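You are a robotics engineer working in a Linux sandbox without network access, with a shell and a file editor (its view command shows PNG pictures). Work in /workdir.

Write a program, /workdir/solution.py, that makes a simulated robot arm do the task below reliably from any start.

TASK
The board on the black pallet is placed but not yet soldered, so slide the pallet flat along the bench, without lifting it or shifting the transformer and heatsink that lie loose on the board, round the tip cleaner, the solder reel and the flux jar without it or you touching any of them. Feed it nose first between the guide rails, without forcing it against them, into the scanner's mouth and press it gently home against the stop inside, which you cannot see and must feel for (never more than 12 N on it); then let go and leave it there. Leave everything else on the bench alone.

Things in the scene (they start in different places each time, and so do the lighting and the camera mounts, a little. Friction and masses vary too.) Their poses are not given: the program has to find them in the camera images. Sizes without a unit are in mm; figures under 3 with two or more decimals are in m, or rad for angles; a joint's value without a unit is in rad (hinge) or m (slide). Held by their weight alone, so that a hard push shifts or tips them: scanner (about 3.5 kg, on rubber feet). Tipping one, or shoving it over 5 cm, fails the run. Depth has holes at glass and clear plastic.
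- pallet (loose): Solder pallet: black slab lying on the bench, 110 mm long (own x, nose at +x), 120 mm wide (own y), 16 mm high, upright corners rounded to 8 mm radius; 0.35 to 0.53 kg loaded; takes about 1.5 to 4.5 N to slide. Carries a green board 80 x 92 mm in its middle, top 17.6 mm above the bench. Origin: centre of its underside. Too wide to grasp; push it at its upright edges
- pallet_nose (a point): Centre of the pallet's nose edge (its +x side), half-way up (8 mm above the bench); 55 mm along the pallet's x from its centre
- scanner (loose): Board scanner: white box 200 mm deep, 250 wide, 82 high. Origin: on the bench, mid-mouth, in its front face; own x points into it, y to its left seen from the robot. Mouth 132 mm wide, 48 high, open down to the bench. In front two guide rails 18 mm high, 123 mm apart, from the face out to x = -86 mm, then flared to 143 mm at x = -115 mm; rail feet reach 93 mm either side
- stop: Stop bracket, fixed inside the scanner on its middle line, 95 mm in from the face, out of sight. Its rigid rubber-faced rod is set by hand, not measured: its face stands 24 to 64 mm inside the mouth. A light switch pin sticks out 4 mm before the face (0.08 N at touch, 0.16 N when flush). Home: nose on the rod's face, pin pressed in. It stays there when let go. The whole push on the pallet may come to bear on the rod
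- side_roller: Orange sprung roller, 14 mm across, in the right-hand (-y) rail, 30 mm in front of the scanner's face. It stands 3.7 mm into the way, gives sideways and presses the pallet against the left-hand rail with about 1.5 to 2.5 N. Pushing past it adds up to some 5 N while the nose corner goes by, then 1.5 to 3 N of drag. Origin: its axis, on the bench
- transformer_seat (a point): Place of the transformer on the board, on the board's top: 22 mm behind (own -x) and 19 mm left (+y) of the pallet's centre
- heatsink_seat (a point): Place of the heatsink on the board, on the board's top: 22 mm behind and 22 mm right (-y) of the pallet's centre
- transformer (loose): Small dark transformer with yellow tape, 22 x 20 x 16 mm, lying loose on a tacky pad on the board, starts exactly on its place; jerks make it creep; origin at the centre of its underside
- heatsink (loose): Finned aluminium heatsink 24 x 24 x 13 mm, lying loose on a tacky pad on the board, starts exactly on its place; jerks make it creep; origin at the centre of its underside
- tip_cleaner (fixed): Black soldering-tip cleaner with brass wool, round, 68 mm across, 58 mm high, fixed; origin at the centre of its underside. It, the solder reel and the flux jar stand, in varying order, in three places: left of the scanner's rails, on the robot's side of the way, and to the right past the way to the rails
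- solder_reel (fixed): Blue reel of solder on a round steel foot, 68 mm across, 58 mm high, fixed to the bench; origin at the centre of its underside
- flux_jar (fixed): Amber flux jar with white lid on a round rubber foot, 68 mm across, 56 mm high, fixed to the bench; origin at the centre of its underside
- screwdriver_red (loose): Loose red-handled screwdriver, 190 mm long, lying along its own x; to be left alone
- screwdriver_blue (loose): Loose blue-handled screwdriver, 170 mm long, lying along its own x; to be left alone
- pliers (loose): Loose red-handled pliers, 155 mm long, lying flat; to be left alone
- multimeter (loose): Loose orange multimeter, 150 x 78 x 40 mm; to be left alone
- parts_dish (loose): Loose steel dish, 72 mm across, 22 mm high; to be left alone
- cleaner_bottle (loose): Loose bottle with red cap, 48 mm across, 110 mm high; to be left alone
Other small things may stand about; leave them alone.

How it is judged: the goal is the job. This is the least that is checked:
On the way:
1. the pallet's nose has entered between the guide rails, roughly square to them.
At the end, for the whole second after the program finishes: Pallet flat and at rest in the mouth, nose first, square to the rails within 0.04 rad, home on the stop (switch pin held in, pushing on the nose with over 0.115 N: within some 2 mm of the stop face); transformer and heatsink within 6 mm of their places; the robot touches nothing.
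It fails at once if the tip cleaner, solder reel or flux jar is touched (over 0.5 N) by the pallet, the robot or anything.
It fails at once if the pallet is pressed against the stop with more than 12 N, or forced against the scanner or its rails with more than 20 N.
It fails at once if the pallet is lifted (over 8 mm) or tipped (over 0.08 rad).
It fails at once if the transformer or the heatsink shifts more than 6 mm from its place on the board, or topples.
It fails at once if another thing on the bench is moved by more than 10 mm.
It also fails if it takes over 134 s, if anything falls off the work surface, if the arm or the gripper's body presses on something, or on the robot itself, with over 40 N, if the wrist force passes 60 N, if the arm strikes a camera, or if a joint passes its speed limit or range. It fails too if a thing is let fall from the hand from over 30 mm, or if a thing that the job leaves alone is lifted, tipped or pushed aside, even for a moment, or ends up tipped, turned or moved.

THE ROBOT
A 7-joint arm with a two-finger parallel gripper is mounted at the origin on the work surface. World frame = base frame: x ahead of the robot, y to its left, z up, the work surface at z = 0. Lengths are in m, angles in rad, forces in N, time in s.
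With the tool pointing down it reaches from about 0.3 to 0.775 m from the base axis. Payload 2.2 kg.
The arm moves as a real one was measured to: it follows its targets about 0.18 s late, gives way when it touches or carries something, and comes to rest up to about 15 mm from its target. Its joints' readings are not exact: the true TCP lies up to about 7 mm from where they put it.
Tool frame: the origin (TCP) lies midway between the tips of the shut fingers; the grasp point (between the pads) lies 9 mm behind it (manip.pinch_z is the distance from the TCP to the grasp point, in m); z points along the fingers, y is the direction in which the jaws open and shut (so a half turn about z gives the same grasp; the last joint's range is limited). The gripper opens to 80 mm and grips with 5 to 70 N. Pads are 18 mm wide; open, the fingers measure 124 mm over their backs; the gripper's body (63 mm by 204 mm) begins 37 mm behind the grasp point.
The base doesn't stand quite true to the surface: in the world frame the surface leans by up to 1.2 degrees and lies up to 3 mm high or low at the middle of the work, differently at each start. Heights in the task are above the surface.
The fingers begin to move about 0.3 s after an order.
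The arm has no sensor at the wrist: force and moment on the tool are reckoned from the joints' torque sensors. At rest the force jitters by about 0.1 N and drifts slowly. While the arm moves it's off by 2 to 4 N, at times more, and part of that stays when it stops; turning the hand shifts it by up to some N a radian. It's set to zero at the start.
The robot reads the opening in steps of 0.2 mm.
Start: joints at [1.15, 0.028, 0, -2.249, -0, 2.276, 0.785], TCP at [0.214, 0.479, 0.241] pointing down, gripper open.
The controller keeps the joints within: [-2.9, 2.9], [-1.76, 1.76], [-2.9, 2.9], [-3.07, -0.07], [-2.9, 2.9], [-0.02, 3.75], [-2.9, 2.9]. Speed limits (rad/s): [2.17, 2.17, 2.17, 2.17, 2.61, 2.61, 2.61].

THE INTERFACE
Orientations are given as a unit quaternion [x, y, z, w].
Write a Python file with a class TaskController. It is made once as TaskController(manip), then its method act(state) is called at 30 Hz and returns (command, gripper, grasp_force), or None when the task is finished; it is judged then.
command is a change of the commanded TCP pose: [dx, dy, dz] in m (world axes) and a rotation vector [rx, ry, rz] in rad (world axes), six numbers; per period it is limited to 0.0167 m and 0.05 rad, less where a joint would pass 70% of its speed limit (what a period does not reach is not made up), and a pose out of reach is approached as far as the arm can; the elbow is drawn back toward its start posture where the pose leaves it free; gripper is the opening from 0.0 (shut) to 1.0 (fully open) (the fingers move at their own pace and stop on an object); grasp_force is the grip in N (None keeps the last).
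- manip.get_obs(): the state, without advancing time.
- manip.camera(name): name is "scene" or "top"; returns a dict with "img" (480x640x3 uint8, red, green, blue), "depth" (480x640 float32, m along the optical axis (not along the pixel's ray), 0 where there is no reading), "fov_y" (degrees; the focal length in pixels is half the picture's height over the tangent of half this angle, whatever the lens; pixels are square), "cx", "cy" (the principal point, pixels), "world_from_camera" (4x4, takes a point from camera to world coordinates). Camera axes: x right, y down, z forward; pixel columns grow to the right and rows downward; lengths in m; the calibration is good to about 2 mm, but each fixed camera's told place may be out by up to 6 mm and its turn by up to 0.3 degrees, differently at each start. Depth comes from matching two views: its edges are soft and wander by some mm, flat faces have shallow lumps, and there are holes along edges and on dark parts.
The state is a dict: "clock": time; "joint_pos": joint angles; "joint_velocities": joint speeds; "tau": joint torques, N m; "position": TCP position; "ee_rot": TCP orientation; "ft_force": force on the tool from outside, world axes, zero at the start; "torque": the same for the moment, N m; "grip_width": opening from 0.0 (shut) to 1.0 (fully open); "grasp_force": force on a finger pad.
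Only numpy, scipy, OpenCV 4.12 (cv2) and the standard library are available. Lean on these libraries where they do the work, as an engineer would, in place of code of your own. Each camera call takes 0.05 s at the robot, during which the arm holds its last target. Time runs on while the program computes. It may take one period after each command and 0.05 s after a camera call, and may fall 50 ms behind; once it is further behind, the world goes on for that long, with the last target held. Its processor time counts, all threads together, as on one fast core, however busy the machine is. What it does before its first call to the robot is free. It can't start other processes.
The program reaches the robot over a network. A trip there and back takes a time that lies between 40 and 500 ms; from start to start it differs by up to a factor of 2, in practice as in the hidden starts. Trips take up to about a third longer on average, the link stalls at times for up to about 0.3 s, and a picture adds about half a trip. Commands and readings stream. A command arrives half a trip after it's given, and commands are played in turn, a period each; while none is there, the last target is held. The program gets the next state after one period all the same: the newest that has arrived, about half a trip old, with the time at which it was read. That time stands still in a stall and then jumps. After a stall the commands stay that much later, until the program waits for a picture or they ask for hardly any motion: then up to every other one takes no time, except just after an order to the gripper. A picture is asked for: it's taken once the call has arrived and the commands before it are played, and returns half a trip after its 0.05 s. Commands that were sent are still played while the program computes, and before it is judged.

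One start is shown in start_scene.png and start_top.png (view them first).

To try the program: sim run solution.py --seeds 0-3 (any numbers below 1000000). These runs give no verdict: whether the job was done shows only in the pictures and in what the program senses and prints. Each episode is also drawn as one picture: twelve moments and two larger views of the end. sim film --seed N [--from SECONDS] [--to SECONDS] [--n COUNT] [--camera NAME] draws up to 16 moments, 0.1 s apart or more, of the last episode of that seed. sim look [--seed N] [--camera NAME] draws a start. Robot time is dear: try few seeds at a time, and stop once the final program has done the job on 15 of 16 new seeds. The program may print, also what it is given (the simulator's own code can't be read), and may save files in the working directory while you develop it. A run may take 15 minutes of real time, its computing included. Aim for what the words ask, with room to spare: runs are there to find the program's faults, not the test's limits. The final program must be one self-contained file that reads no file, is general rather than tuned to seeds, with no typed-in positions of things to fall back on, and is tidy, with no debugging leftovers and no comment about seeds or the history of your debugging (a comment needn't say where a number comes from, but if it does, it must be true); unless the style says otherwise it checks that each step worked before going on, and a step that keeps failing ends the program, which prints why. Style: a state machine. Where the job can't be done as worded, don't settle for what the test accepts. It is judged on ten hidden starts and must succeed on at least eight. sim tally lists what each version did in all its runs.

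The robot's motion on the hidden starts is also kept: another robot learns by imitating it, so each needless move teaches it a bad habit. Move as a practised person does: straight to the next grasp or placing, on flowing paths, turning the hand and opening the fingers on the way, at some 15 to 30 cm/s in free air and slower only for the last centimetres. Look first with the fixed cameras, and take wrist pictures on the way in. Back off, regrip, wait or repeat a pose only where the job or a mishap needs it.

View /workdir/start_scene.png

View /workdir/start_top.png

```bash
cd /workdir; ls -la; sim --help; sim run --help; sim look --help; sim film --help; nproc; python3 -c "import matplotlib; print(matplotlib.__version__)"; python3 -V
```

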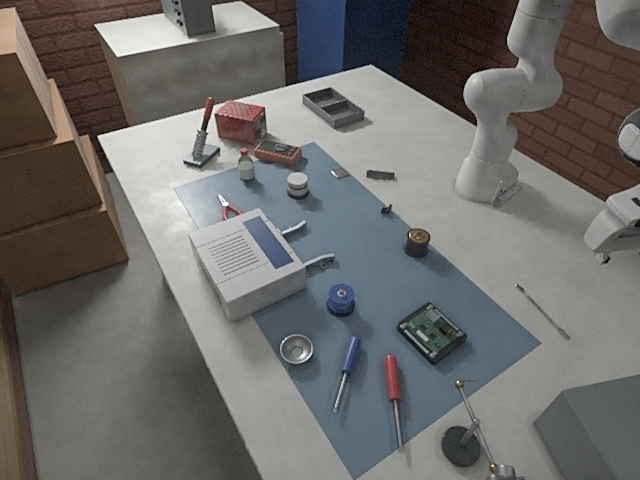

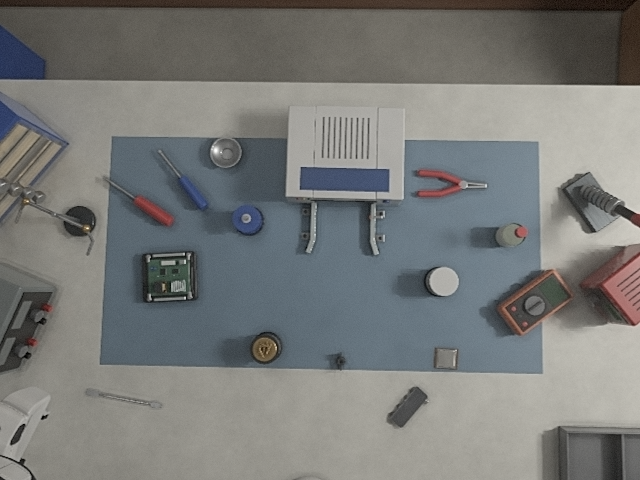

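```text
total 836
drwxr-xr-x  3 agent agent   4096 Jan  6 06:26 .
drwxr-xr-x 23 root  root    4096 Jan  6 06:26 ..
drwxr-xr-x  2 agent agent   4096 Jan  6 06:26 pics
-rw-r--r--  1 agent agent 441589 Jan  1  1970 start_scene.png
-rw-r--r--  1 agent agent 401158 Jan  1  1970 start_top.png
usage: sim [-h] {run,look,film,tally} ...

positional arguments:
  {run,look,film,tally}

options:
  -h, --help            show this help message and exit
usage: sim run [-h] [--seeds SEEDS] [--film] program

positional arguments:
  program

options:
  -h, --help     show this help message and exit
  --seeds SEEDS
  --film
usage: sim look [-h] [--seed SEED] [--camera CAMERA]

options:
  -h, --help       show this help message and exit
  --seed SEED
  --camera CAMERA
usage: sim film [-h] [--seed SEED] [--from START] [--to STOP] [--n N]
                [--camera CAMERA]

options:
  -h, --help       show this help message and exit
  --seed SEED
  --from START
  --to STOP
  --n N
  --camera CAMERA
4
Python 3.13.15
Traceback (most recent call last):
  File "<string>", line 1, in <module>
    import matplotlib; print(matplotlib.__version__)
    ^^^^^^^^^^^^^^^^^
ModuleNotFoundError: No module named 'matplotlib'
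```

```bash
cd /workdir; mkdir -p data; cat > grab.py <<'E'
import numpy as np, os, pickle, glob
class TaskController:
    def __init__(s, manip):
        s.m=manip
    def act(s, st):
        d={'st':st}
        for n in ('top','scene'):
            d[n]=s.m.camera(n)
        d['top2']=s.m.camera('top')
        import hashlib
        k=hashlib.md5(d['top']['world_from_camera'].tobytes()).hexdigest()[:6]
        pickle.dump(d,open(f'/workdir/data/{k}.pkl','wb'))
        print(k, st, s.m.get_obs()['clock'], [a for a in dir(s.m) if a[0]!='_'], s.m.pinch_z)
        for n in ('top','scene'): print({k:v for k,v in d[n].items() if k not in('img','depth')})
        return None
E
time sim run grab.py --seeds 0-7; ls data pics
```

```text
seed 0: ran (2.64 s)
  peaks (forces smoothed over 0.04 s; joint_speed as a share of its limit): {'wrist_N': 0.04, 'joint_speed': 0.0}
  printed:
    39be67 {'clock': 0.0, 'joint_pos': array([ 1.14989493e+00,  2.66771566e-02,  1.09500579e-04, -2.24793213e+00,
           -1.21295131e-07,  2.27616257e+00,  7.85409367e-01]), 'joint_velocities': array([-1.85363241e-03,  7.86063697e-05, -1.49260033e-03, -7.74149555e-05,
            4.61239684e-04,  3.06383806e-03,  4.89847764e-04]), 'tau': array([ -0.16326549, -29.12565292,  -0.10328853,  20.59063377,
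             0.47253268,   2.19574198,   0.22084779]), 'position': array([0.21460969, 0.47955096, 0.24202263]), 'ee_rot': array([ 8.39194196e-01,  5.43831314e-01,  6.50979152e-04, -4.23557051e-04]), 'ft_force': array([0., 0., 0.]), 'torque': array([-0.00156379, -0.00101152, -0.00235219]), 'grasp_force': 0.0, 'grip_width': 1.0002484472049689} 1.1833 ['MotionError', 'camera', 'get_obs', 'pinch_z'] 0.0088
    {'fov_y': 49.09319166981914, 'cx': 322.0549388118547, 'cy': 242.28923583372531, 'world_from_camera': array([[ 0.01109504, -0.99676332,  0.07962271,  0.47635444],
           [-0.99986805, -0.0101142 ,  0.01271128, -0.05000048],
           [-0.01186482, -0.07975324, -0.99674402,  1.1985521 ],
           [ 0.        ,  0.        ,  0.        ,  1.        ]])}
    {'fov_y': 59.30681264006727, 'cx': 323.8523924772213, 'cy': 237.0763342380352, 'world_from_camera': array([[-0.81228954,  0.41475915, -0.41007383,  1.01915421],
           [ 0.58308946,  0.5941849 , -0.55403158,  0.5830908 ],
           [ 0.01387001, -0.68914379, -0.72449187,  0.85164845],
           [ 0.        ,  0.        ,  0.        ,  1.        ]])}
seed 1: ran (2.81 s)
  peaks (forces smoothed over 0.04 s; joint_speed as a share of its limit): {'wrist_N': 0.04, 'joint_speed': 0.0}
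  printed:
    28f48c {'clock': 0.0, 'joint_pos': array([ 1.14990097e+00,  2.66911302e-02,  1.01108850e-04, -2.24793408e+00,
            1.73919285e-06,  2.27618063e+00,  7.85397422e-01]), 'joint_velocities': array([-0.00157917,  0.0009935 ,  0.00210624,  0.00188496,  0.00103552,
            0.00092461,  0.00101342]), 'tau': array([ -0.46763724, -28.7062717 ,  -0.38991058,  20.79983812,
             0.5023209 ,   2.23608441,   0.22006129]), 'position': array([0.21461142, 0.47955226, 0.24201603]), 'ee_rot': array([ 8.39191914e-01,  5.43834834e-01,  6.51553526e-04, -4.24634663e-04]), 'ft_force': array([0., 0., 0.]), 'torque': array([ 0.00232116, -0.00531071,  0.00157123]), 'grasp_force': 0.0, 'grip_width': 1.0002484472049689} 1.3583 ['MotionError', 'camera', 'get_obs', 'pinch_z'] 0.0088
    {'fov_y': 49.09319166981914, 'cx': 322.0549388118547, 'cy': 242.28923583372531, 'world_from_camera': array([[ 0.01473865, -0.99768063,  0.06645398,  0.49480911],
           [-0.99955087, -0.0164354 , -0.02505875, -0.01469167],
           [ 0.02609283, -0.06605481, -0.99747478,  1.17910875],
           [ 0.        ,  0.        ,  0.        ,  1.        ]])}
    {'fov_y': 59.30681264006727, 'cx': 323.8523924772213, 'cy': 237.0763342380352, 'world_from_camera': array([[-0.83349732,  0.39781642, -0.3834375 ,  1.01689835],
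           [ 0.55251962,  0.59751337, -0.58111947,  0.6142017 ],
           [-0.00206984, -0.69621826, -0.71782717,  0.83454025],
           [ 0.        ,  0.        ,  0.        ,  1.        ]])}
seed 2: ran (3.28 s)
  peaks (forces smoothed over 0.04 s; joint_speed as a share of its limit): {'wrist_N': 0.04, 'joint_speed': 0.0}
  printed:
    09dc1f {'clock': 0.0, 'joint_pos': array([ 1.14990888e+00,  2.66801022e-02,  1.04901053e-04, -2.24793377e+00,
           -4.84656584e-06,  2.27618180e+00,  7.85401373e-01]), 'joint_velocities': array([ 1.13389414e-03,  5.28491556e-04,  9.89832449e-04, -1.72911789e-03,
            7.10371405e-04,  9.54471757e-05,  4.01323972e-04]), 'tau': array([ -0.08836855, -29.21336021,  -0.05292052,  20.54707953,
             0.47623131,   2.18979144,   0.19695054]), 'position': array([0.21460703, 0.47955575, 0.24202207]), 'ee_rot': array([ 8.39188643e-01,  5.43839872e-01,  6.58136386e-04, -4.25978114e-04]), 'ft_force': array([0., 0., 0.]), 'torque': array([ 0.00058458,  0.00304978, -0.00166102]), 'grasp_force': 0.0, 'grip_width': 1.0002484472049689} 1.7833 ['MotionError', 'camera', 'get_obs', 'pinch_z'] 0.0088
    {'fov_y': 49.09319166981914, 'cx': 322.0549388118547, 'cy': 242.28923583372531, 'world_from_camera': array([[ 2.48774032e-03, -9.96842023e-01,  7.93712306e-02,
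             4.68955151e-01],
           [-9.99002747e-01,  1.06091795e-03,  4.46361607e-02,
            -6.09954611e-02],
           [-4.45794070e-02, -7.94031206e-02, -9.95845280e-01,
             1.17787196e+00],
           [ 0.00000000e+00,  0.00000000e+00,  0.00000000e+00,
             1.00000000e+00]])}
    {'fov_y': 59.30681264006727, 'cx': 323.8523924772213, 'cy': 237.0763342380352, 'world_from_camera': array([[-0.84379145,  0.37762086, -0.38133775,  0.98841151],
           [ 0.53633565,  0.61847406, -0.57431168,  0.60709232],
           [ 0.01897544, -0.68912431, -0.72439465,  0.84660119],
           [ 0.        ,  0.        ,  0.        ,  1.        ]])}
seed 3: ran (2.47 s)
  peaks (forces smoothed over 0.04 s; joint_speed as a share of its limit): {'wrist_N': 0.04, 'joint_speed': 0.0}
  printed:
    eb6fba {'clock': 0.0, 'joint_pos': array([ 1.14988894e+00,  2.66778553e-02,  3.32502341e-05, -2.24793604e+00,
            9.69814986e-06,  2.27617424e+00,  7.85403485e-01]), 'joint_velocities': array([ 3.06619948e-04,  1.61938976e-03,  1.05459936e-05, -1.03698167e-03,
           -5.06998702e-05, -1.31608943e-03, -1.48428249e-04]), 'tau': array([  0.47851067, -29.1847358 ,   0.4911197 ,  20.53290858,
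             0.47040472,   2.20275962,   0.22375414]), 'position': array([0.21464867, 0.47953451, 0.24202159]), 'ee_rot': array([ 8.39216676e-01,  5.43796618e-01,  6.52479223e-04, -4.27733807e-04]), 'ft_force': array([0., 0., 0.]), 'torque': array([-0.00154483, -0.0021476 , -0.00328405]), 'grasp_force': 0.0, 'grip_width': 1.0002484472049689} 1.05 ['MotionError', 'camera', 'get_obs', 'pinch_z'] 0.0088
    {'fov_y': 49.09319166981914, 'cx': 322.0549388118547, 'cy': 242.28923583372531, 'world_from_camera': array([[ 0.01510146, -0.99811552,  0.05947567,  0.4780011 ],
           [-0.99982645, -0.01442485,  0.01178936, -0.05512209],
           [-0.01090921, -0.05964338, -0.99816014,  1.20799326],
           [ 0.        ,  0.        ,  0.        ,  1.        ]])}
    {'fov_y': 59.30681264006727, 'cx': 323.8523924772213, 'cy': 237.0763342380352, 'world_from_camera': array([[-0.83761268,  0.39753681, -0.37465917,  0.99166298],
           [ 0.54600918,  0.5883054 , -0.5964652 ,  0.6137134 ],
           [-0.01670286, -0.70417416, -0.70983081,  0.84741362],
           [ 0.        ,  0.        ,  0.        ,  1.        ]])}
seed 4: ran (2.5 s)
  peaks (forces smoothed over 0.04 s; joint_speed as a share of its limit): {'wrist_N': 0.03, 'joint_speed': 0.0}
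  printed:
    63d7d1 {'clock': 0.0, 'joint_pos': array([ 1.14990242e+00,  2.66916273e-02,  1.03079783e-04, -2.24792511e+00,
            2.85194906e-06,  2.27617714e+00,  7.85390361e-01]), 'joint_velocities': array([-5.56325579e-04, -1.37816652e-03, -7.80768991e-04,  4.16804088e-06,
            3.19317886e-04, -5.26930183e-04,  1.44068178e-04]), 'tau': array([ -0.30509655, -28.74106004,  -0.26591369,  20.78134321,
             0.47657594,   2.25857416,   0.19097058]), 'position': array([0.21461082, 0.47955562, 0.24201936]), 'ee_rot': array([ 8.39189257e-01,  5.43838931e-01,  6.53400253e-04, -4.26366228e-04]), 'ft_force': array([0., 0., 0.]), 'torque': array([ 0.00609986, -0.00438117,  0.00655055]), 'grasp_force': 0.0, 'grip_width': 1.0002484472049689} 1.075 ['MotionError', 'camera', 'get_obs', 'pinch_z'] 0.0088
    {'fov_y': 49.09319166981914, 'cx': 322.0549388118547, 'cy': 242.28923583372531, 'world_from_camera': array([[-0.0272991 , -0.99738563,  0.06690795,  0.50613251],
           [-0.99962634,  0.02714482, -0.00321411, -0.04090984],
           [ 0.0013895 , -0.06697069, -0.99775398,  1.20550321],
           [ 0.        ,  0.        ,  0.        ,  1.        ]])}
    {'fov_y': 59.30681264006727, 'cx': 323.8523924772213, 'cy': 237.0763342380352, 'world_from_camera': array([[-0.81032252,  0.38233246, -0.44407129,  1.04163253],
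           [ 0.58545481,  0.56043092, -0.58579847,  0.6121401 ],
           [ 0.02490151, -0.73466936, -0.67796817,  0.82696987],
           [ 0.        ,  0.        ,  0.        ,  1.        ]])}
seed 5: ran (2.7 s)
  peaks (forces smoothed over 0.04 s; joint_speed as a share of its limit): {'wrist_N': 0.04, 'joint_speed': 0.0}
  printed:
    86bbdc {'clock': 0.0, 'joint_pos': array([ 1.14990360e+00,  2.66730131e-02,  1.01903247e-04, -2.24794325e+00,
            3.85938101e-06,  2.27616517e+00,  7.85388779e-01]), 'joint_velocities': array([-0.00092129, -0.00136707,  0.00053333, -0.00047389,  0.00063813,
           -0.00175761, -0.00125782]), 'tau': array([ -0.21341331, -29.26709615,  -0.16761432,  20.50062644,
             0.46234679,   2.1819207 ,   0.23010294]), 'position': array([0.21460734, 0.47954812, 0.2420202 ]), 'ee_rot': array([ 8.39189007e-01,  5.43839324e-01,  6.48376870e-04, -4.23547598e-04]), 'ft_force': array([0., 0., 0.]), 'torque': array([-0.00051551,  0.00137985,  0.00221192]), 'grasp_force': 0.0, 'grip_width': 1.0002484472049689} 1.275 ['MotionError', 'camera', 'get_obs', 'pinch_z'] 0.0088
    {'fov_y': 49.09319166981914, 'cx': 322.0549388118547, 'cy': 242.28923583372531, 'world_from_camera': array([[-0.00691133, -0.99754461,  0.06969202,  0.47958693],
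           [-0.99991302,  0.007677  ,  0.01072476, -0.05770231],
           [-0.01123345, -0.06961183, -0.9975109 ,  1.20821301],
           [ 0.        ,  0.        ,  0.        ,  1.        ]])}
    {'fov_y': 59.30681264006727, 'cx': 323.8523924772213, 'cy': 237.0763342380352, 'world_from_camera': array([[-0.82937374,  0.38915966, -0.40086651,  1.03134196],
           [ 0.55859758,  0.59094539, -0.5820243 ,  0.59922208],
           [ 0.01038984, -0.70663874, -0.70749823,  0.84872441],
           [ 0.        ,  0.        ,  0.        ,  1.        ]])}
seed 6: ran (3.03 s)
  peaks (forces smoothed over 0.04 s; joint_speed as a share of its limit): {'wrist_N': 0.06, 'joint_speed': 0.0}
  printed:
    c3b0ae {'clock': 0.0, 'joint_pos': array([ 1.14989444e+00,  2.66820218e-02,  1.01432073e-04, -2.24793245e+00,
           -6.68836090e-06,  2.27618392e+00,  7.85398957e-01]), 'joint_velocities': array([ 0.00014699, -0.00061079, -0.00056688,  0.00039521,  0.00038234,
           -0.00031815,  0.0001127 ]), 'tau': array([ -0.43107755, -28.82204794,  -0.38729135,  20.72478027,
             0.46201341,   2.23139315,   0.20473426]), 'position': array([0.21461615, 0.47955257, 0.24202182]), 'ee_rot': array([ 8.39192530e-01,  5.43833873e-01,  6.59187875e-04, -4.25758967e-04]), 'ft_force': array([0., 0., 0.]), 'torque': array([0.00268359, 0.00097659, 0.00124467]), 'grasp_force': 0.0, 'grip_width': 1.0002484472049689} 1.55 ['MotionError', 'camera', 'get_obs', 'pinch_z'] 0.0088
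    {'fov_y': 49.09319166981914, 'cx': 322.0549388118547, 'cy': 242.28923583372531, 'world_from_camera': array([[ 0.01862064, -0.99635234,  0.08327833,  0.48772901],
           [-0.99978556, -0.01931003, -0.00748035, -0.03613004],
           [ 0.00906117, -0.08312118, -0.99649825,  1.1797291 ],
           [ 0.        ,  0.        ,  0.        ,  1.        ]])}
    {'fov_y': 59.30681264006727, 'cx': 323.8523924772213, 'cy': 237.0763342380352, 'world_from_camera': array([[-0.82173413,  0.38892722, -0.41651967,  1.03298402],
           [ 0.56936825,  0.59102111, -0.57141389,  0.6175487 ],
           [ 0.0239335 , -0.70670338, -0.70710503,  0.84534243],
           [ 0.        ,  0.        ,  0.        ,  1.        ]])}
seed 7: ran (3.18 s)
  peaks (forces smoothed over 0.04 s; joint_speed as a share of its limit): {'wrist_N': 0.05, 'joint_speed': 0.0}
  printed:
    60c726 {'clock': 0.0, 'joint_pos': array([ 1.14989666e+00,  2.66767232e-02,  8.51500329e-05, -2.24794702e+00,
            2.86133492e-06,  2.27616545e+00,  7.85398791e-01]), 'joint_velocities': array([ 0.00010398,  0.00041222,  0.00165158, -0.00098636,  0.00073403,
            0.0003238 , -0.00079979]), 'tau': array([  0.09253971, -29.32720924,   0.06528571,  20.52344754,
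             0.46073999,   2.15610265,   0.22242992]), 'position': array([0.2146181 , 0.47954133, 0.24201664]), 'ee_rot': array([ 8.39197997e-01,  5.43825457e-01,  6.45687530e-04, -4.21079436e-04]), 'ft_force': array([0., 0., 0.]), 'torque': array([-0.00327579,  0.00219375,  0.005943  ]), 'grasp_force': 0.0, 'grip_width': 1.0002484472049689} 1.6333 ['MotionError', 'camera', 'get_obs', 'pinch_z'] 0.0088
    {'fov_y': 49.09319166981914, 'cx': 322.0549388118547, 'cy': 242.28923583372531, 'world_from_camera': array([[ 0.0300121 , -0.99402713,  0.10492535,  0.44903951],
           [-0.99910495, -0.02670248,  0.03280672, -0.05604835],
           [-0.029809  , -0.10581604, -0.99393883,  1.18643557],
           [ 0.        ,  0.        ,  0.        ,  1.        ]])}
    {'fov_y': 59.30681264006727, 'cx': 323.8523924772213, 'cy': 237.0763342380352, 'world_from_camera': array([[-0.82375159,  0.4203121 , -0.38048792,  0.98627683],
           [ 0.56675839,  0.59299793, -0.57196013,  0.58557601],
           [-0.01477321, -0.68679778, -0.7266984 ,  0.8329169 ],
           [ 0.        ,  0.        ,  0.        ,  1.        ]])}
8 run
data:
09dc1f.pkl
28f48c.pkl
39be67.pkl
60c726.pkl
63d7d1.pkl
86bbdc.pkl
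c3b0ae.pkl
eb6fba.pkl

pics:

real	0m11.573s
user	0m0.025s
sys	0m0.004s
```

```bash
cd /workdir; cat > v1.py <<'E'
import pickle,glob,cv2,numpy as np
ks='39be67 28f48c 09dc1f eb6fba 63d7d1 86bbdc c3b0ae 60c726'.split()
D=[pickle.load(open(f'data/{k}.pkl','rb')) for k in ks]
im=[d['top']['img'][40:440,:,::-1] for d in D]
cv2.imwrite('pics/a.png',np.vstack([np.hstack(im[i:i+2]) for i in range(0,8,2)]))
im=[d['scene']['img'][:,:,::-1] for d in D]
cv2.imwrite('pics/b.png',np.vstack([np.hstack(im[i:i+2]) for i in range(0,6,2)]))
E
python3 v1.py
```

View /workdir/pics/a.png

View /workdir/pics/b.png

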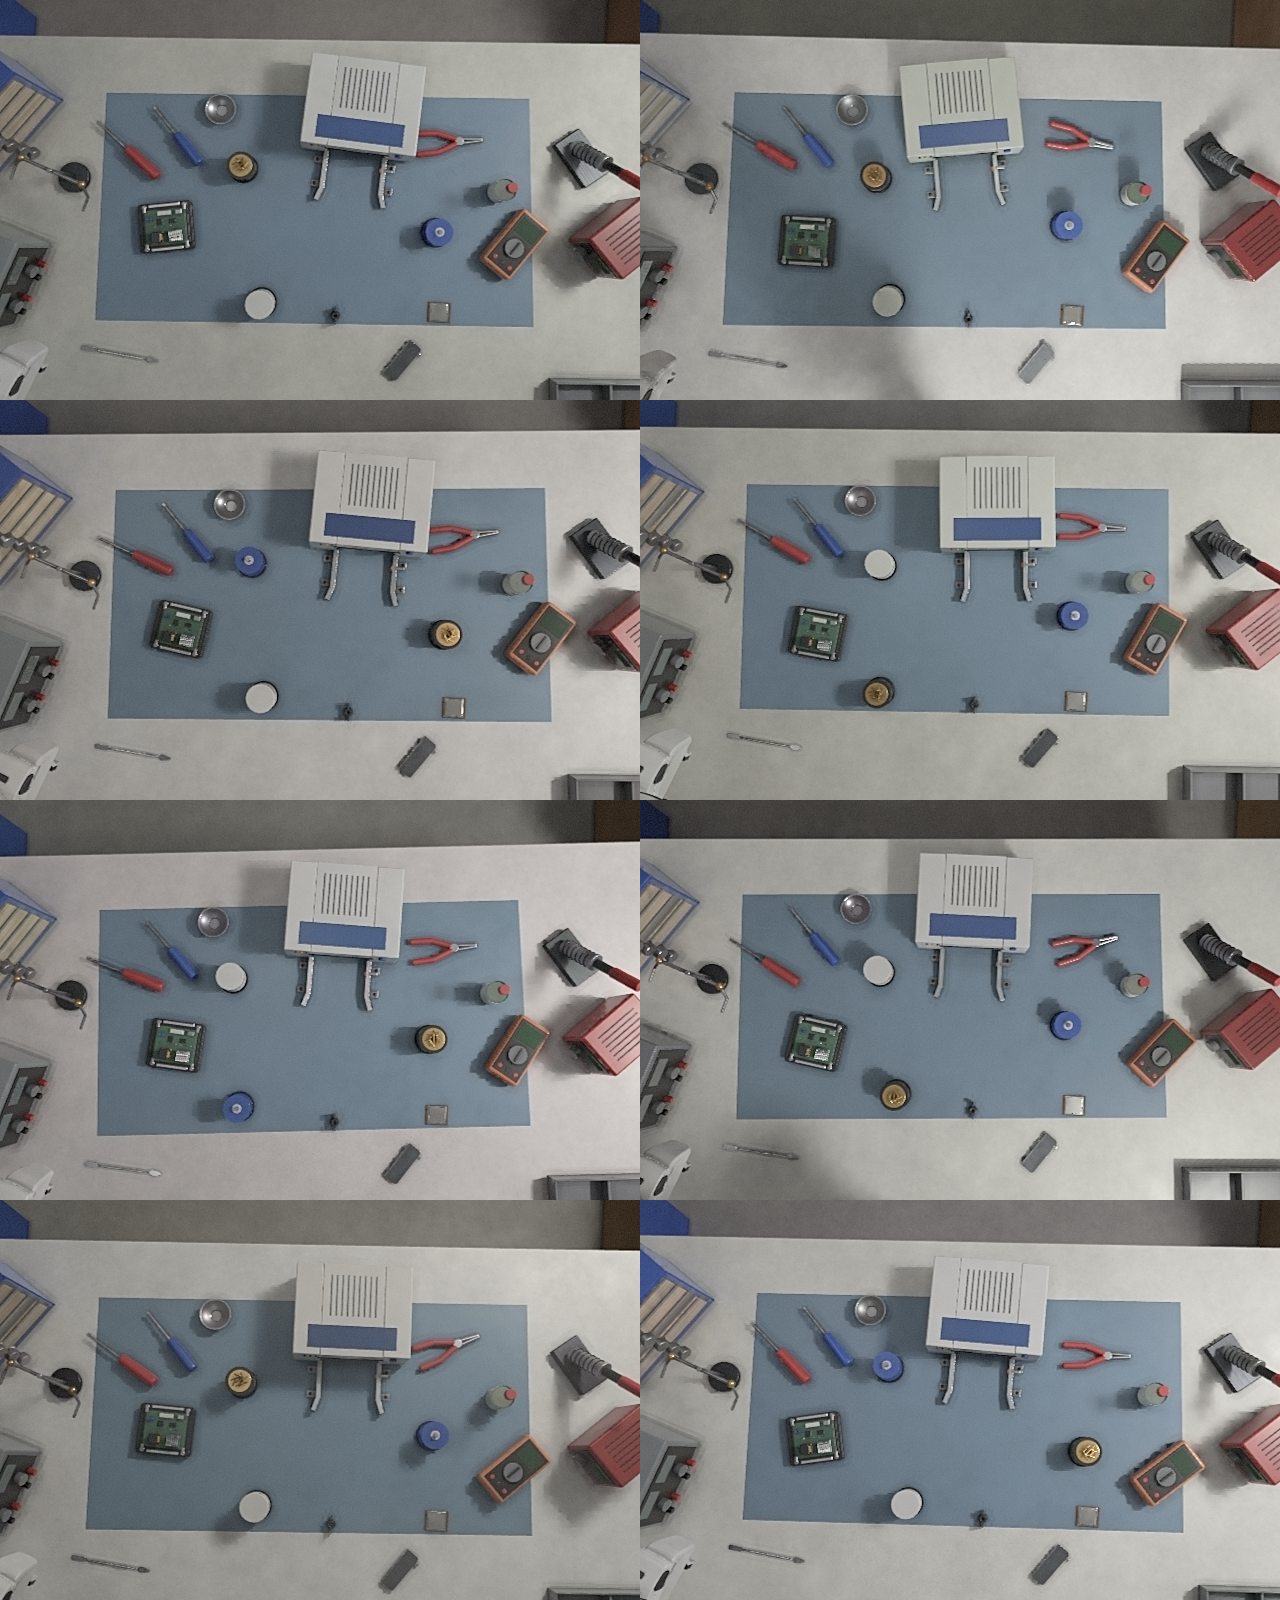

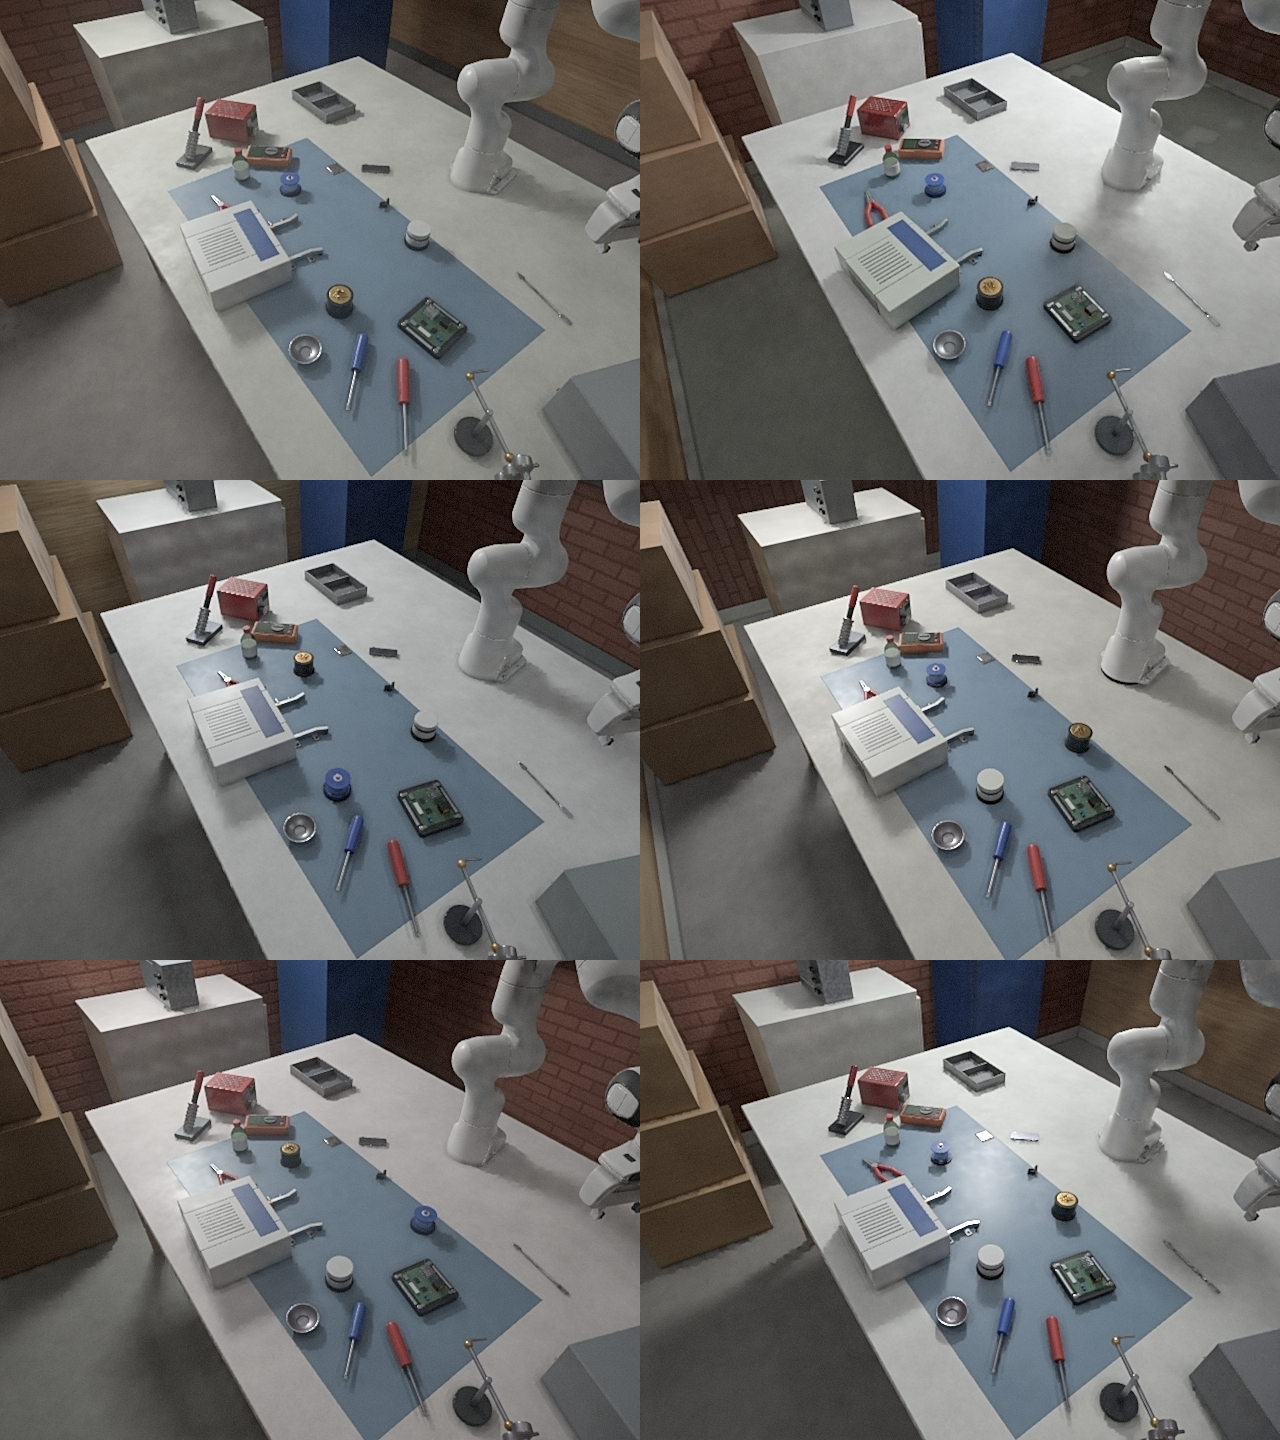

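```bash
cd /workdir; cat > lib0.py <<'E'
import pickle,glob,cv2,numpy as np
ks='39be67 28f48c 09dc1f eb6fba 63d7d1 86bbdc c3b0ae 60c726'.split()
D=[pickle.load(open(f'data/{k}.pkl','rb')) for k in ks]
def cloud(c):
    f=240/np.tan(np.radians(c['fov_y'])/2); v,u=np.mgrid[:480,:640]; z=c['depth']
    p=np.stack([(u-c['cx'])/f*z,(v-c['cy'])/f*z,z],-1); T=c['world_from_camera']
    return p@T[:3,:3].T+T[:3,3]
def proj(c,P):
    f=240/np.tan(np.radians(c['fov_y'])/2);T=c['world_from_camera']
    p=(P-T[:3,3])@T[:3,:3]; return np.stack([p[...,0]/p[...,2]*f+c['cx'],p[...,1]/p[...,2]*f+c['cy']],-1)
def plane(c):
    P=cloud(c); m=(c['depth']>0)&(abs(P[...,2])<.025)&(P[...,0]>.2)&(P[...,0]<.75)&(abs(P[...,1])<.45)
    p=P[m];A=np.c_[p[:,:2],np.ones(len(p))];w=np.ones(len(p),bool)
    for t in(.008,.005,.003,.003):
        k=np.linalg.lstsq(A[w],p[w,2],rcond=None)[0];r=p[:,2]-A@k;w=abs(r)<t
    return k,r[w].std()
def ortho(c,k,h,x0,x1,y0,y1,res,img=None):
    X,Y=np.meshgrid(np.arange(x1,x0,-res),np.arange(y1,y0,-res),indexing='ij')
    uv=proj(c,np.stack([X,Y,k[0]*X+k[1]*Y+k[2]+h],-1)).astype('f4')
    return cv2.remap(c['img'][...,::-1].copy() if img is None else img,uv[...,0],uv[...,1],cv2.INTER_CUBIC if img is None else cv2.INTER_NEAREST)
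E
cat > v2.py <<'E'
from lib0 import *
for d in D:
    for n in('top','scene'):
        k,s=plane(d[n]);print(n,k.round(4),round(k@[.45,0,1],4),s.round(4),end=' | ')
    print()
d=D[0];rows=[]
for n in('top','scene'):
    c=d[n];k,_=plane(c);P=cloud(c);H=P[...,2]-(P[...,0]*k[0]+P[...,1]*k[1]+k[2])
    hi=cv2.applyColorMap(np.clip((H+.01)/.1*255,0,255).astype('u1'),cv2.COLORMAP_TURBO);hi[c['depth']==0]=0
    rows.append(np.hstack([ortho(c,k,.016,.2,.85,-.35,.5,.001),ortho(c,k,.016,.2,.85,-.35,.5,.001,hi)]))
cv2.imwrite('pics/a.png',np.vstack(rows))
rows=[]
for n in('top','scene'):
    rows.append(np.hstack([ortho(d[n],plane(d[n])[0],.017,.36,.58,.22,.44,.0005) for d in D[:4]]))
for n in('top','scene'):
    rows.append(np.hstack([ortho(d[n],plane(d[n])[0],.018,.48,.72,-.24,.09,.00075) for d in D[:4]]))
cv2.imwrite('pics/b.png',np.vstack([r[:,:1760] for r in rows]))
E
python3 v2.py
```

View /workdir/pics/a.png

View /workdir/pics/b.png

```text
top [-0.002   0.0102  0.0076] 0.0067 0.0016 | scene [-0.002   0.0145  0.0068] 0.0059 0.0014 | 
top [-0.0164  0.0031  0.0023] -0.0051 0.0016 | scene [-0.0141  0.0011  0.0041] -0.0022 0.0014 | 
top [ 0.0043  0.0149 -0.0005] 0.0015 0.0016 | scene [ 0.0021  0.0181 -0.0044] -0.0035 0.0014 | 
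top [ 0.0187  0.0015 -0.0078] 0.0006 0.0016 | scene [ 0.0209  0.0045 -0.0162] -0.0068 0.0014 | 
top [-0.012  -0.0022  0.0076] 0.0022 0.0016 | scene [-0.015  -0.0041  0.0163] 0.0096 0.0014 | 
top [ 0.0006  0.017  -0.0048] -0.0045 0.0016 | scene [-0.0011  0.0151  0.0044] 0.0038 0.0014 | 
top [-0.0117  0.0006  0.0087] 0.0034 0.0016 | scene [-0.0118  0.005   0.0089] 0.0035 0.0015 | 
top [ 0.0134  0.0153 -0.008 ] -0.002 0.0016 | scene [0.0069 0.0175 0.    ] 0.0032 0.0014 |
```

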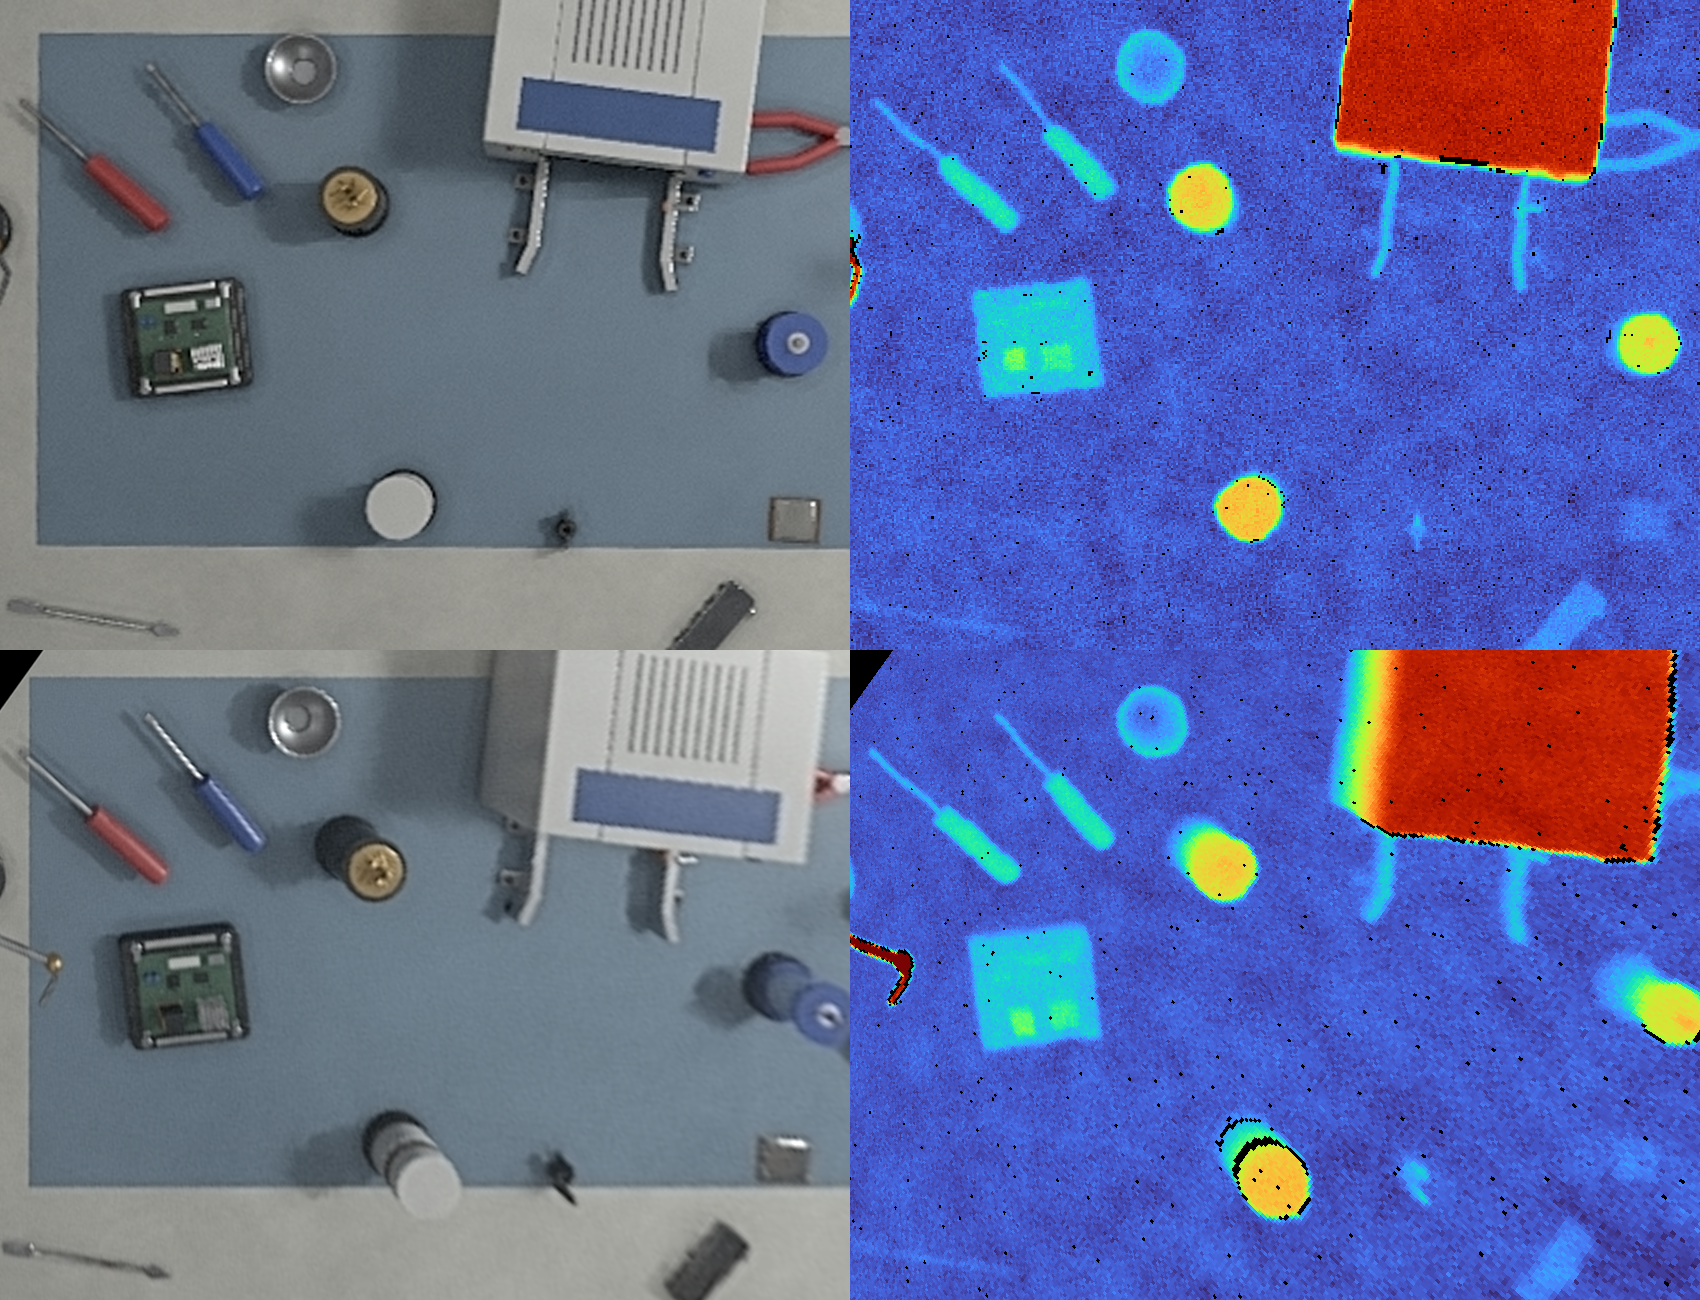

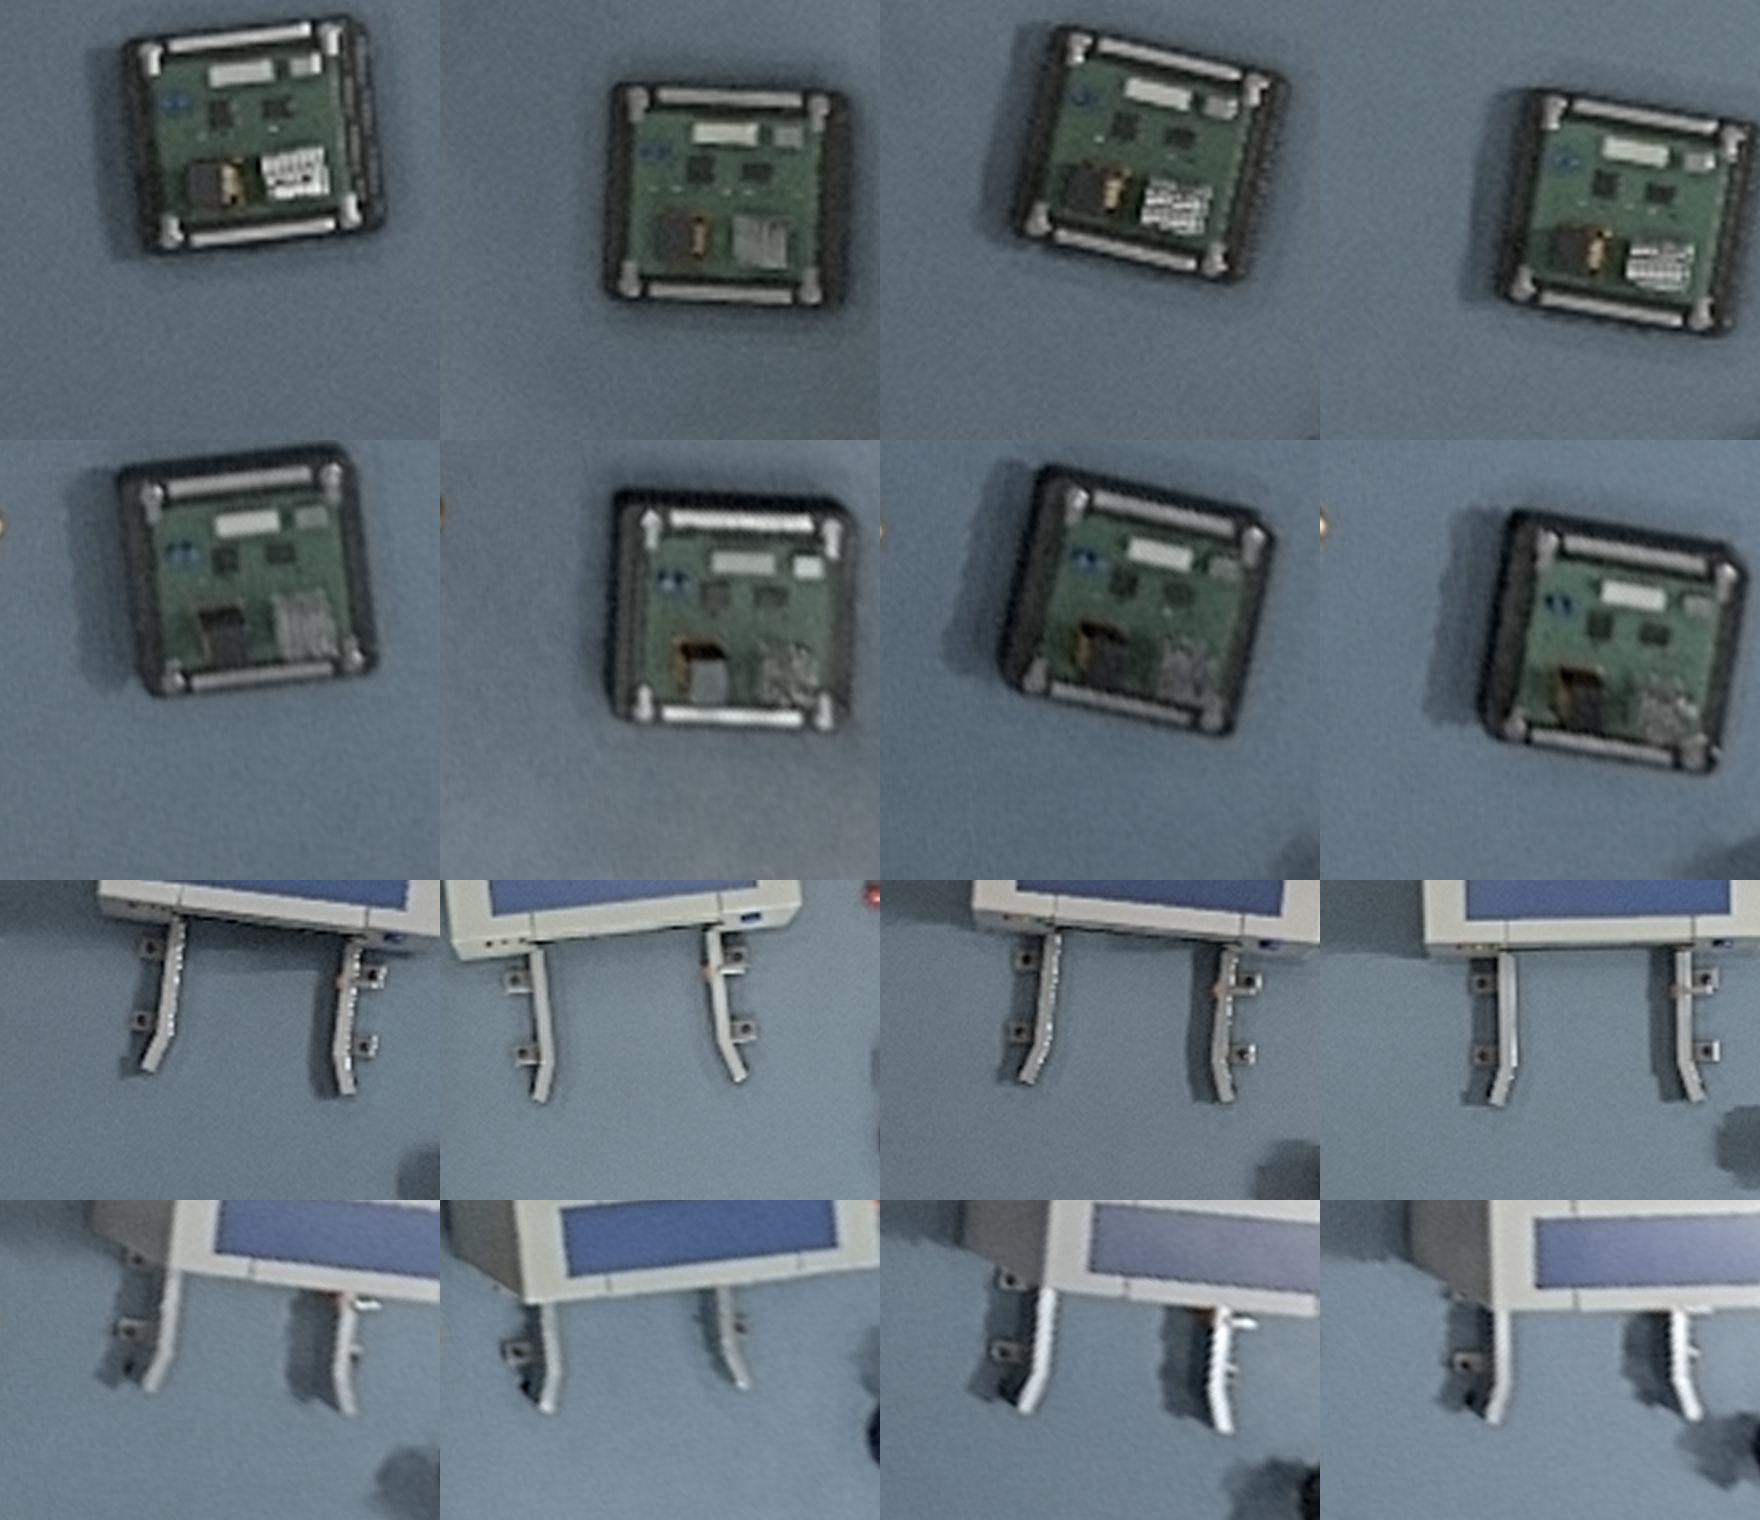

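```bash
cd /workdir; cat > v3.py <<'E'
from lib0 import *
from scipy import ndimage as ni
for d in D:
    c=d['top'];k,_=plane(c);P=cloud(c);H=P[...,2]-(P[...,0]*k[0]+P[...,1]*k[1]+k[2]);H[c['depth']==0]=0
    l,n=ni.label(ni.binary_closing(H>.04));o=[]
    for i in range(1,n+1):
        m=(l==i)&(H>.04);p=P[m]
        if len(p)>300 and len(p)<1200 and .25<p[:,0].mean()<.75 and abs(p[:,1].mean())<.37:
            o.append(p[:,:2].mean(0)); print(p[:,:2].mean(0).round(3),len(p),np.percentile(H[m],[50,95]).round(3),end=' | ')
    o=sorted(o,key=lambda p:-p[1]);print('gap',np.linalg.norm(o[0]-o[1])-.068)
E
python3 v3.py
cat > exp1.py <<'E'
import numpy as np, pickle
from scipy.spatial.transform import Rotation as R
def down(y): return R.from_euler('z',y)*R.from_euler('x',np.pi)
class TaskController:
    def __init__(s, manip):
        s.m=manip; s.g=None; s.log=[]; s.pics=[]
    def move(s,p,yaw,T,lin=False):
        p0=s.p.copy(); y0=s.yaw; n=int(T*30)
        for i in range(1,n+1):
            u=i/n; u=u if lin else u**3*(10-15*u+6*u*u)
            q=p0+(np.array(p)-p0)*u; y=y0+(yaw-y0)*u
            c=np.r_[q-s.p,0,0,y-s.yaw]; s.p=q; s.yaw=y
            yield c
    def wait(s,T):
        for i in range(int(T*30)): yield np.zeros(6)
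    def pic(s):
        s.pics.append(dict(top=s.m.camera('top'),scene=s.m.camera('scene'),st=s.m.get_obs(),i=len(s.log)))
    def touch(s):
        yield from s.wait(.5)
        f0=s.st['ft_force'][2]
        while s.st['ft_force'][2]-f0<7 and s.p[2]>-.04:
            s.p[2]-=.01/30; yield np.array([0,0,-.01/30,0,0,0])
        yield from s.wait(1); s.pic()
    def run(s):
        s.p=s.st['position'].copy(); s.yaw=1.15; s.pic(); h=np.pi/2
        yield from s.move([.48,.44,.06],h,2); yield from s.wait(1); s.pic()
        yield from s.move([.48,.44,.03],h,.7); yield from s.touch()
        yield from s.move([.48,.44,.10],h,1)
        yield from s.move([.48,.2,.10],h,3); yield from s.wait(1); s.pic()
        yield from s.move([.48,-.03,.10],h,3); yield from s.move([.48,-.03,.03],h,1); yield from s.touch()
        yield from s.move([.48,-.03,.06],h,1)
        yield from s.move([.42,-.1,.03],0,1.7); yield from s.touch()
        yield from s.move([.42,-.1,.04],0,1); yield from s.wait(1)
        yield from s.move([.54,-.1,.04],0,3); yield from s.move([.58,-.1,.04],0,8,True);yield from s.wait(1); s.pic()
    def act(s, st):
        s.st=st
        if s.g is None: s.g=s.run()
        c=next(s.g,None)
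        if c is None:
            pickle.dump((s.log,s.pics),open('/workdir/data/e1_%d.pk'%(s.pics[0]['top']['world_from_camera'][0,3]*1e4),'wb')); return None
        s.log.append(dict(st,cmd=s.p.copy(),yaw=s.yaw))
        return c,.8,None
E
sim run exp1.py --seeds 0-1; ls data pics
```

```text
[0.647 0.143] 582 [0.051 0.056] | [ 0.506 -0.292] 506 [0.047 0.051] | [0.346 0.096] 626 [0.054 0.059] | gap 0.2367031582596581
[0.625 0.148] 597 [0.051 0.056] | [ 0.527 -0.276] 473 [0.048 0.052] | [0.358 0.111] 626 [0.055 0.059] | gap 0.2021602808028985
[0.652 0.149] 520 [0.047 0.052] | [ 0.491 -0.276] 616 [0.051 0.057] | [0.355 0.119] 620 [0.055 0.059] | gap 0.23100206843025461
[0.629 0.144] 611 [0.055 0.059] | [ 0.523 -0.29 ] 537 [0.048 0.053] | [0.345 0.143] 607 [0.05  0.055] | gap 0.21619835374871488
[0.645 0.156] 556 [0.054 0.058] | [ 0.496 -0.285] 572 [0.051 0.056] | [0.358 0.149] 536 [0.047 0.052] | gap 0.22005662176901603
[0.636 0.141] 573 [0.055 0.06 ] | [ 0.51 -0.28] 491 [0.047 0.052] | [0.357 0.105] 603 [0.051 0.056] | gap 0.21284928637471878
[0.624 0.134] 598 [0.051 0.056] | [ 0.517 -0.289] 543 [0.047 0.052] | [0.358 0.094] 651 [0.055 0.059] | gap 0.20172847099344926
[0.646 0.151] 491 [0.048 0.052] | [ 0.471 -0.29 ] 624 [0.051 0.056] | [0.348 0.094] 639 [0.055 0.059] | gap 0.23583119239453332
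seed 0: ran (53.35 s, 0.09 s of it while the program computed)
  peaks (forces smoothed over 0.04 s; joint_speed as a share of its limit): {'wrist_N': 17.53, 'joint_speed': 0.41}
seed 1: ran (54.92 s)
  peaks (forces smoothed over 0.04 s; joint_speed as a share of its limit): {'wrist_N': 16.49, 'joint_speed': 0.41}
seed 0 drawn, picture: /workdir/pics/film_10_0.png
seed 1 drawn, picture: /workdir/pics/film_10_1.png
2 run
data:
09dc1f.pkl
28f48c.pkl
39be67.pkl
60c726.pkl
63d7d1.pkl
86bbdc.pkl
c3b0ae.pkl
e1_4763.pk
e1_4948.pk
eb6fba.pkl

pics:
a.png
b.png
film_10_0.png
film_10_1.png
```

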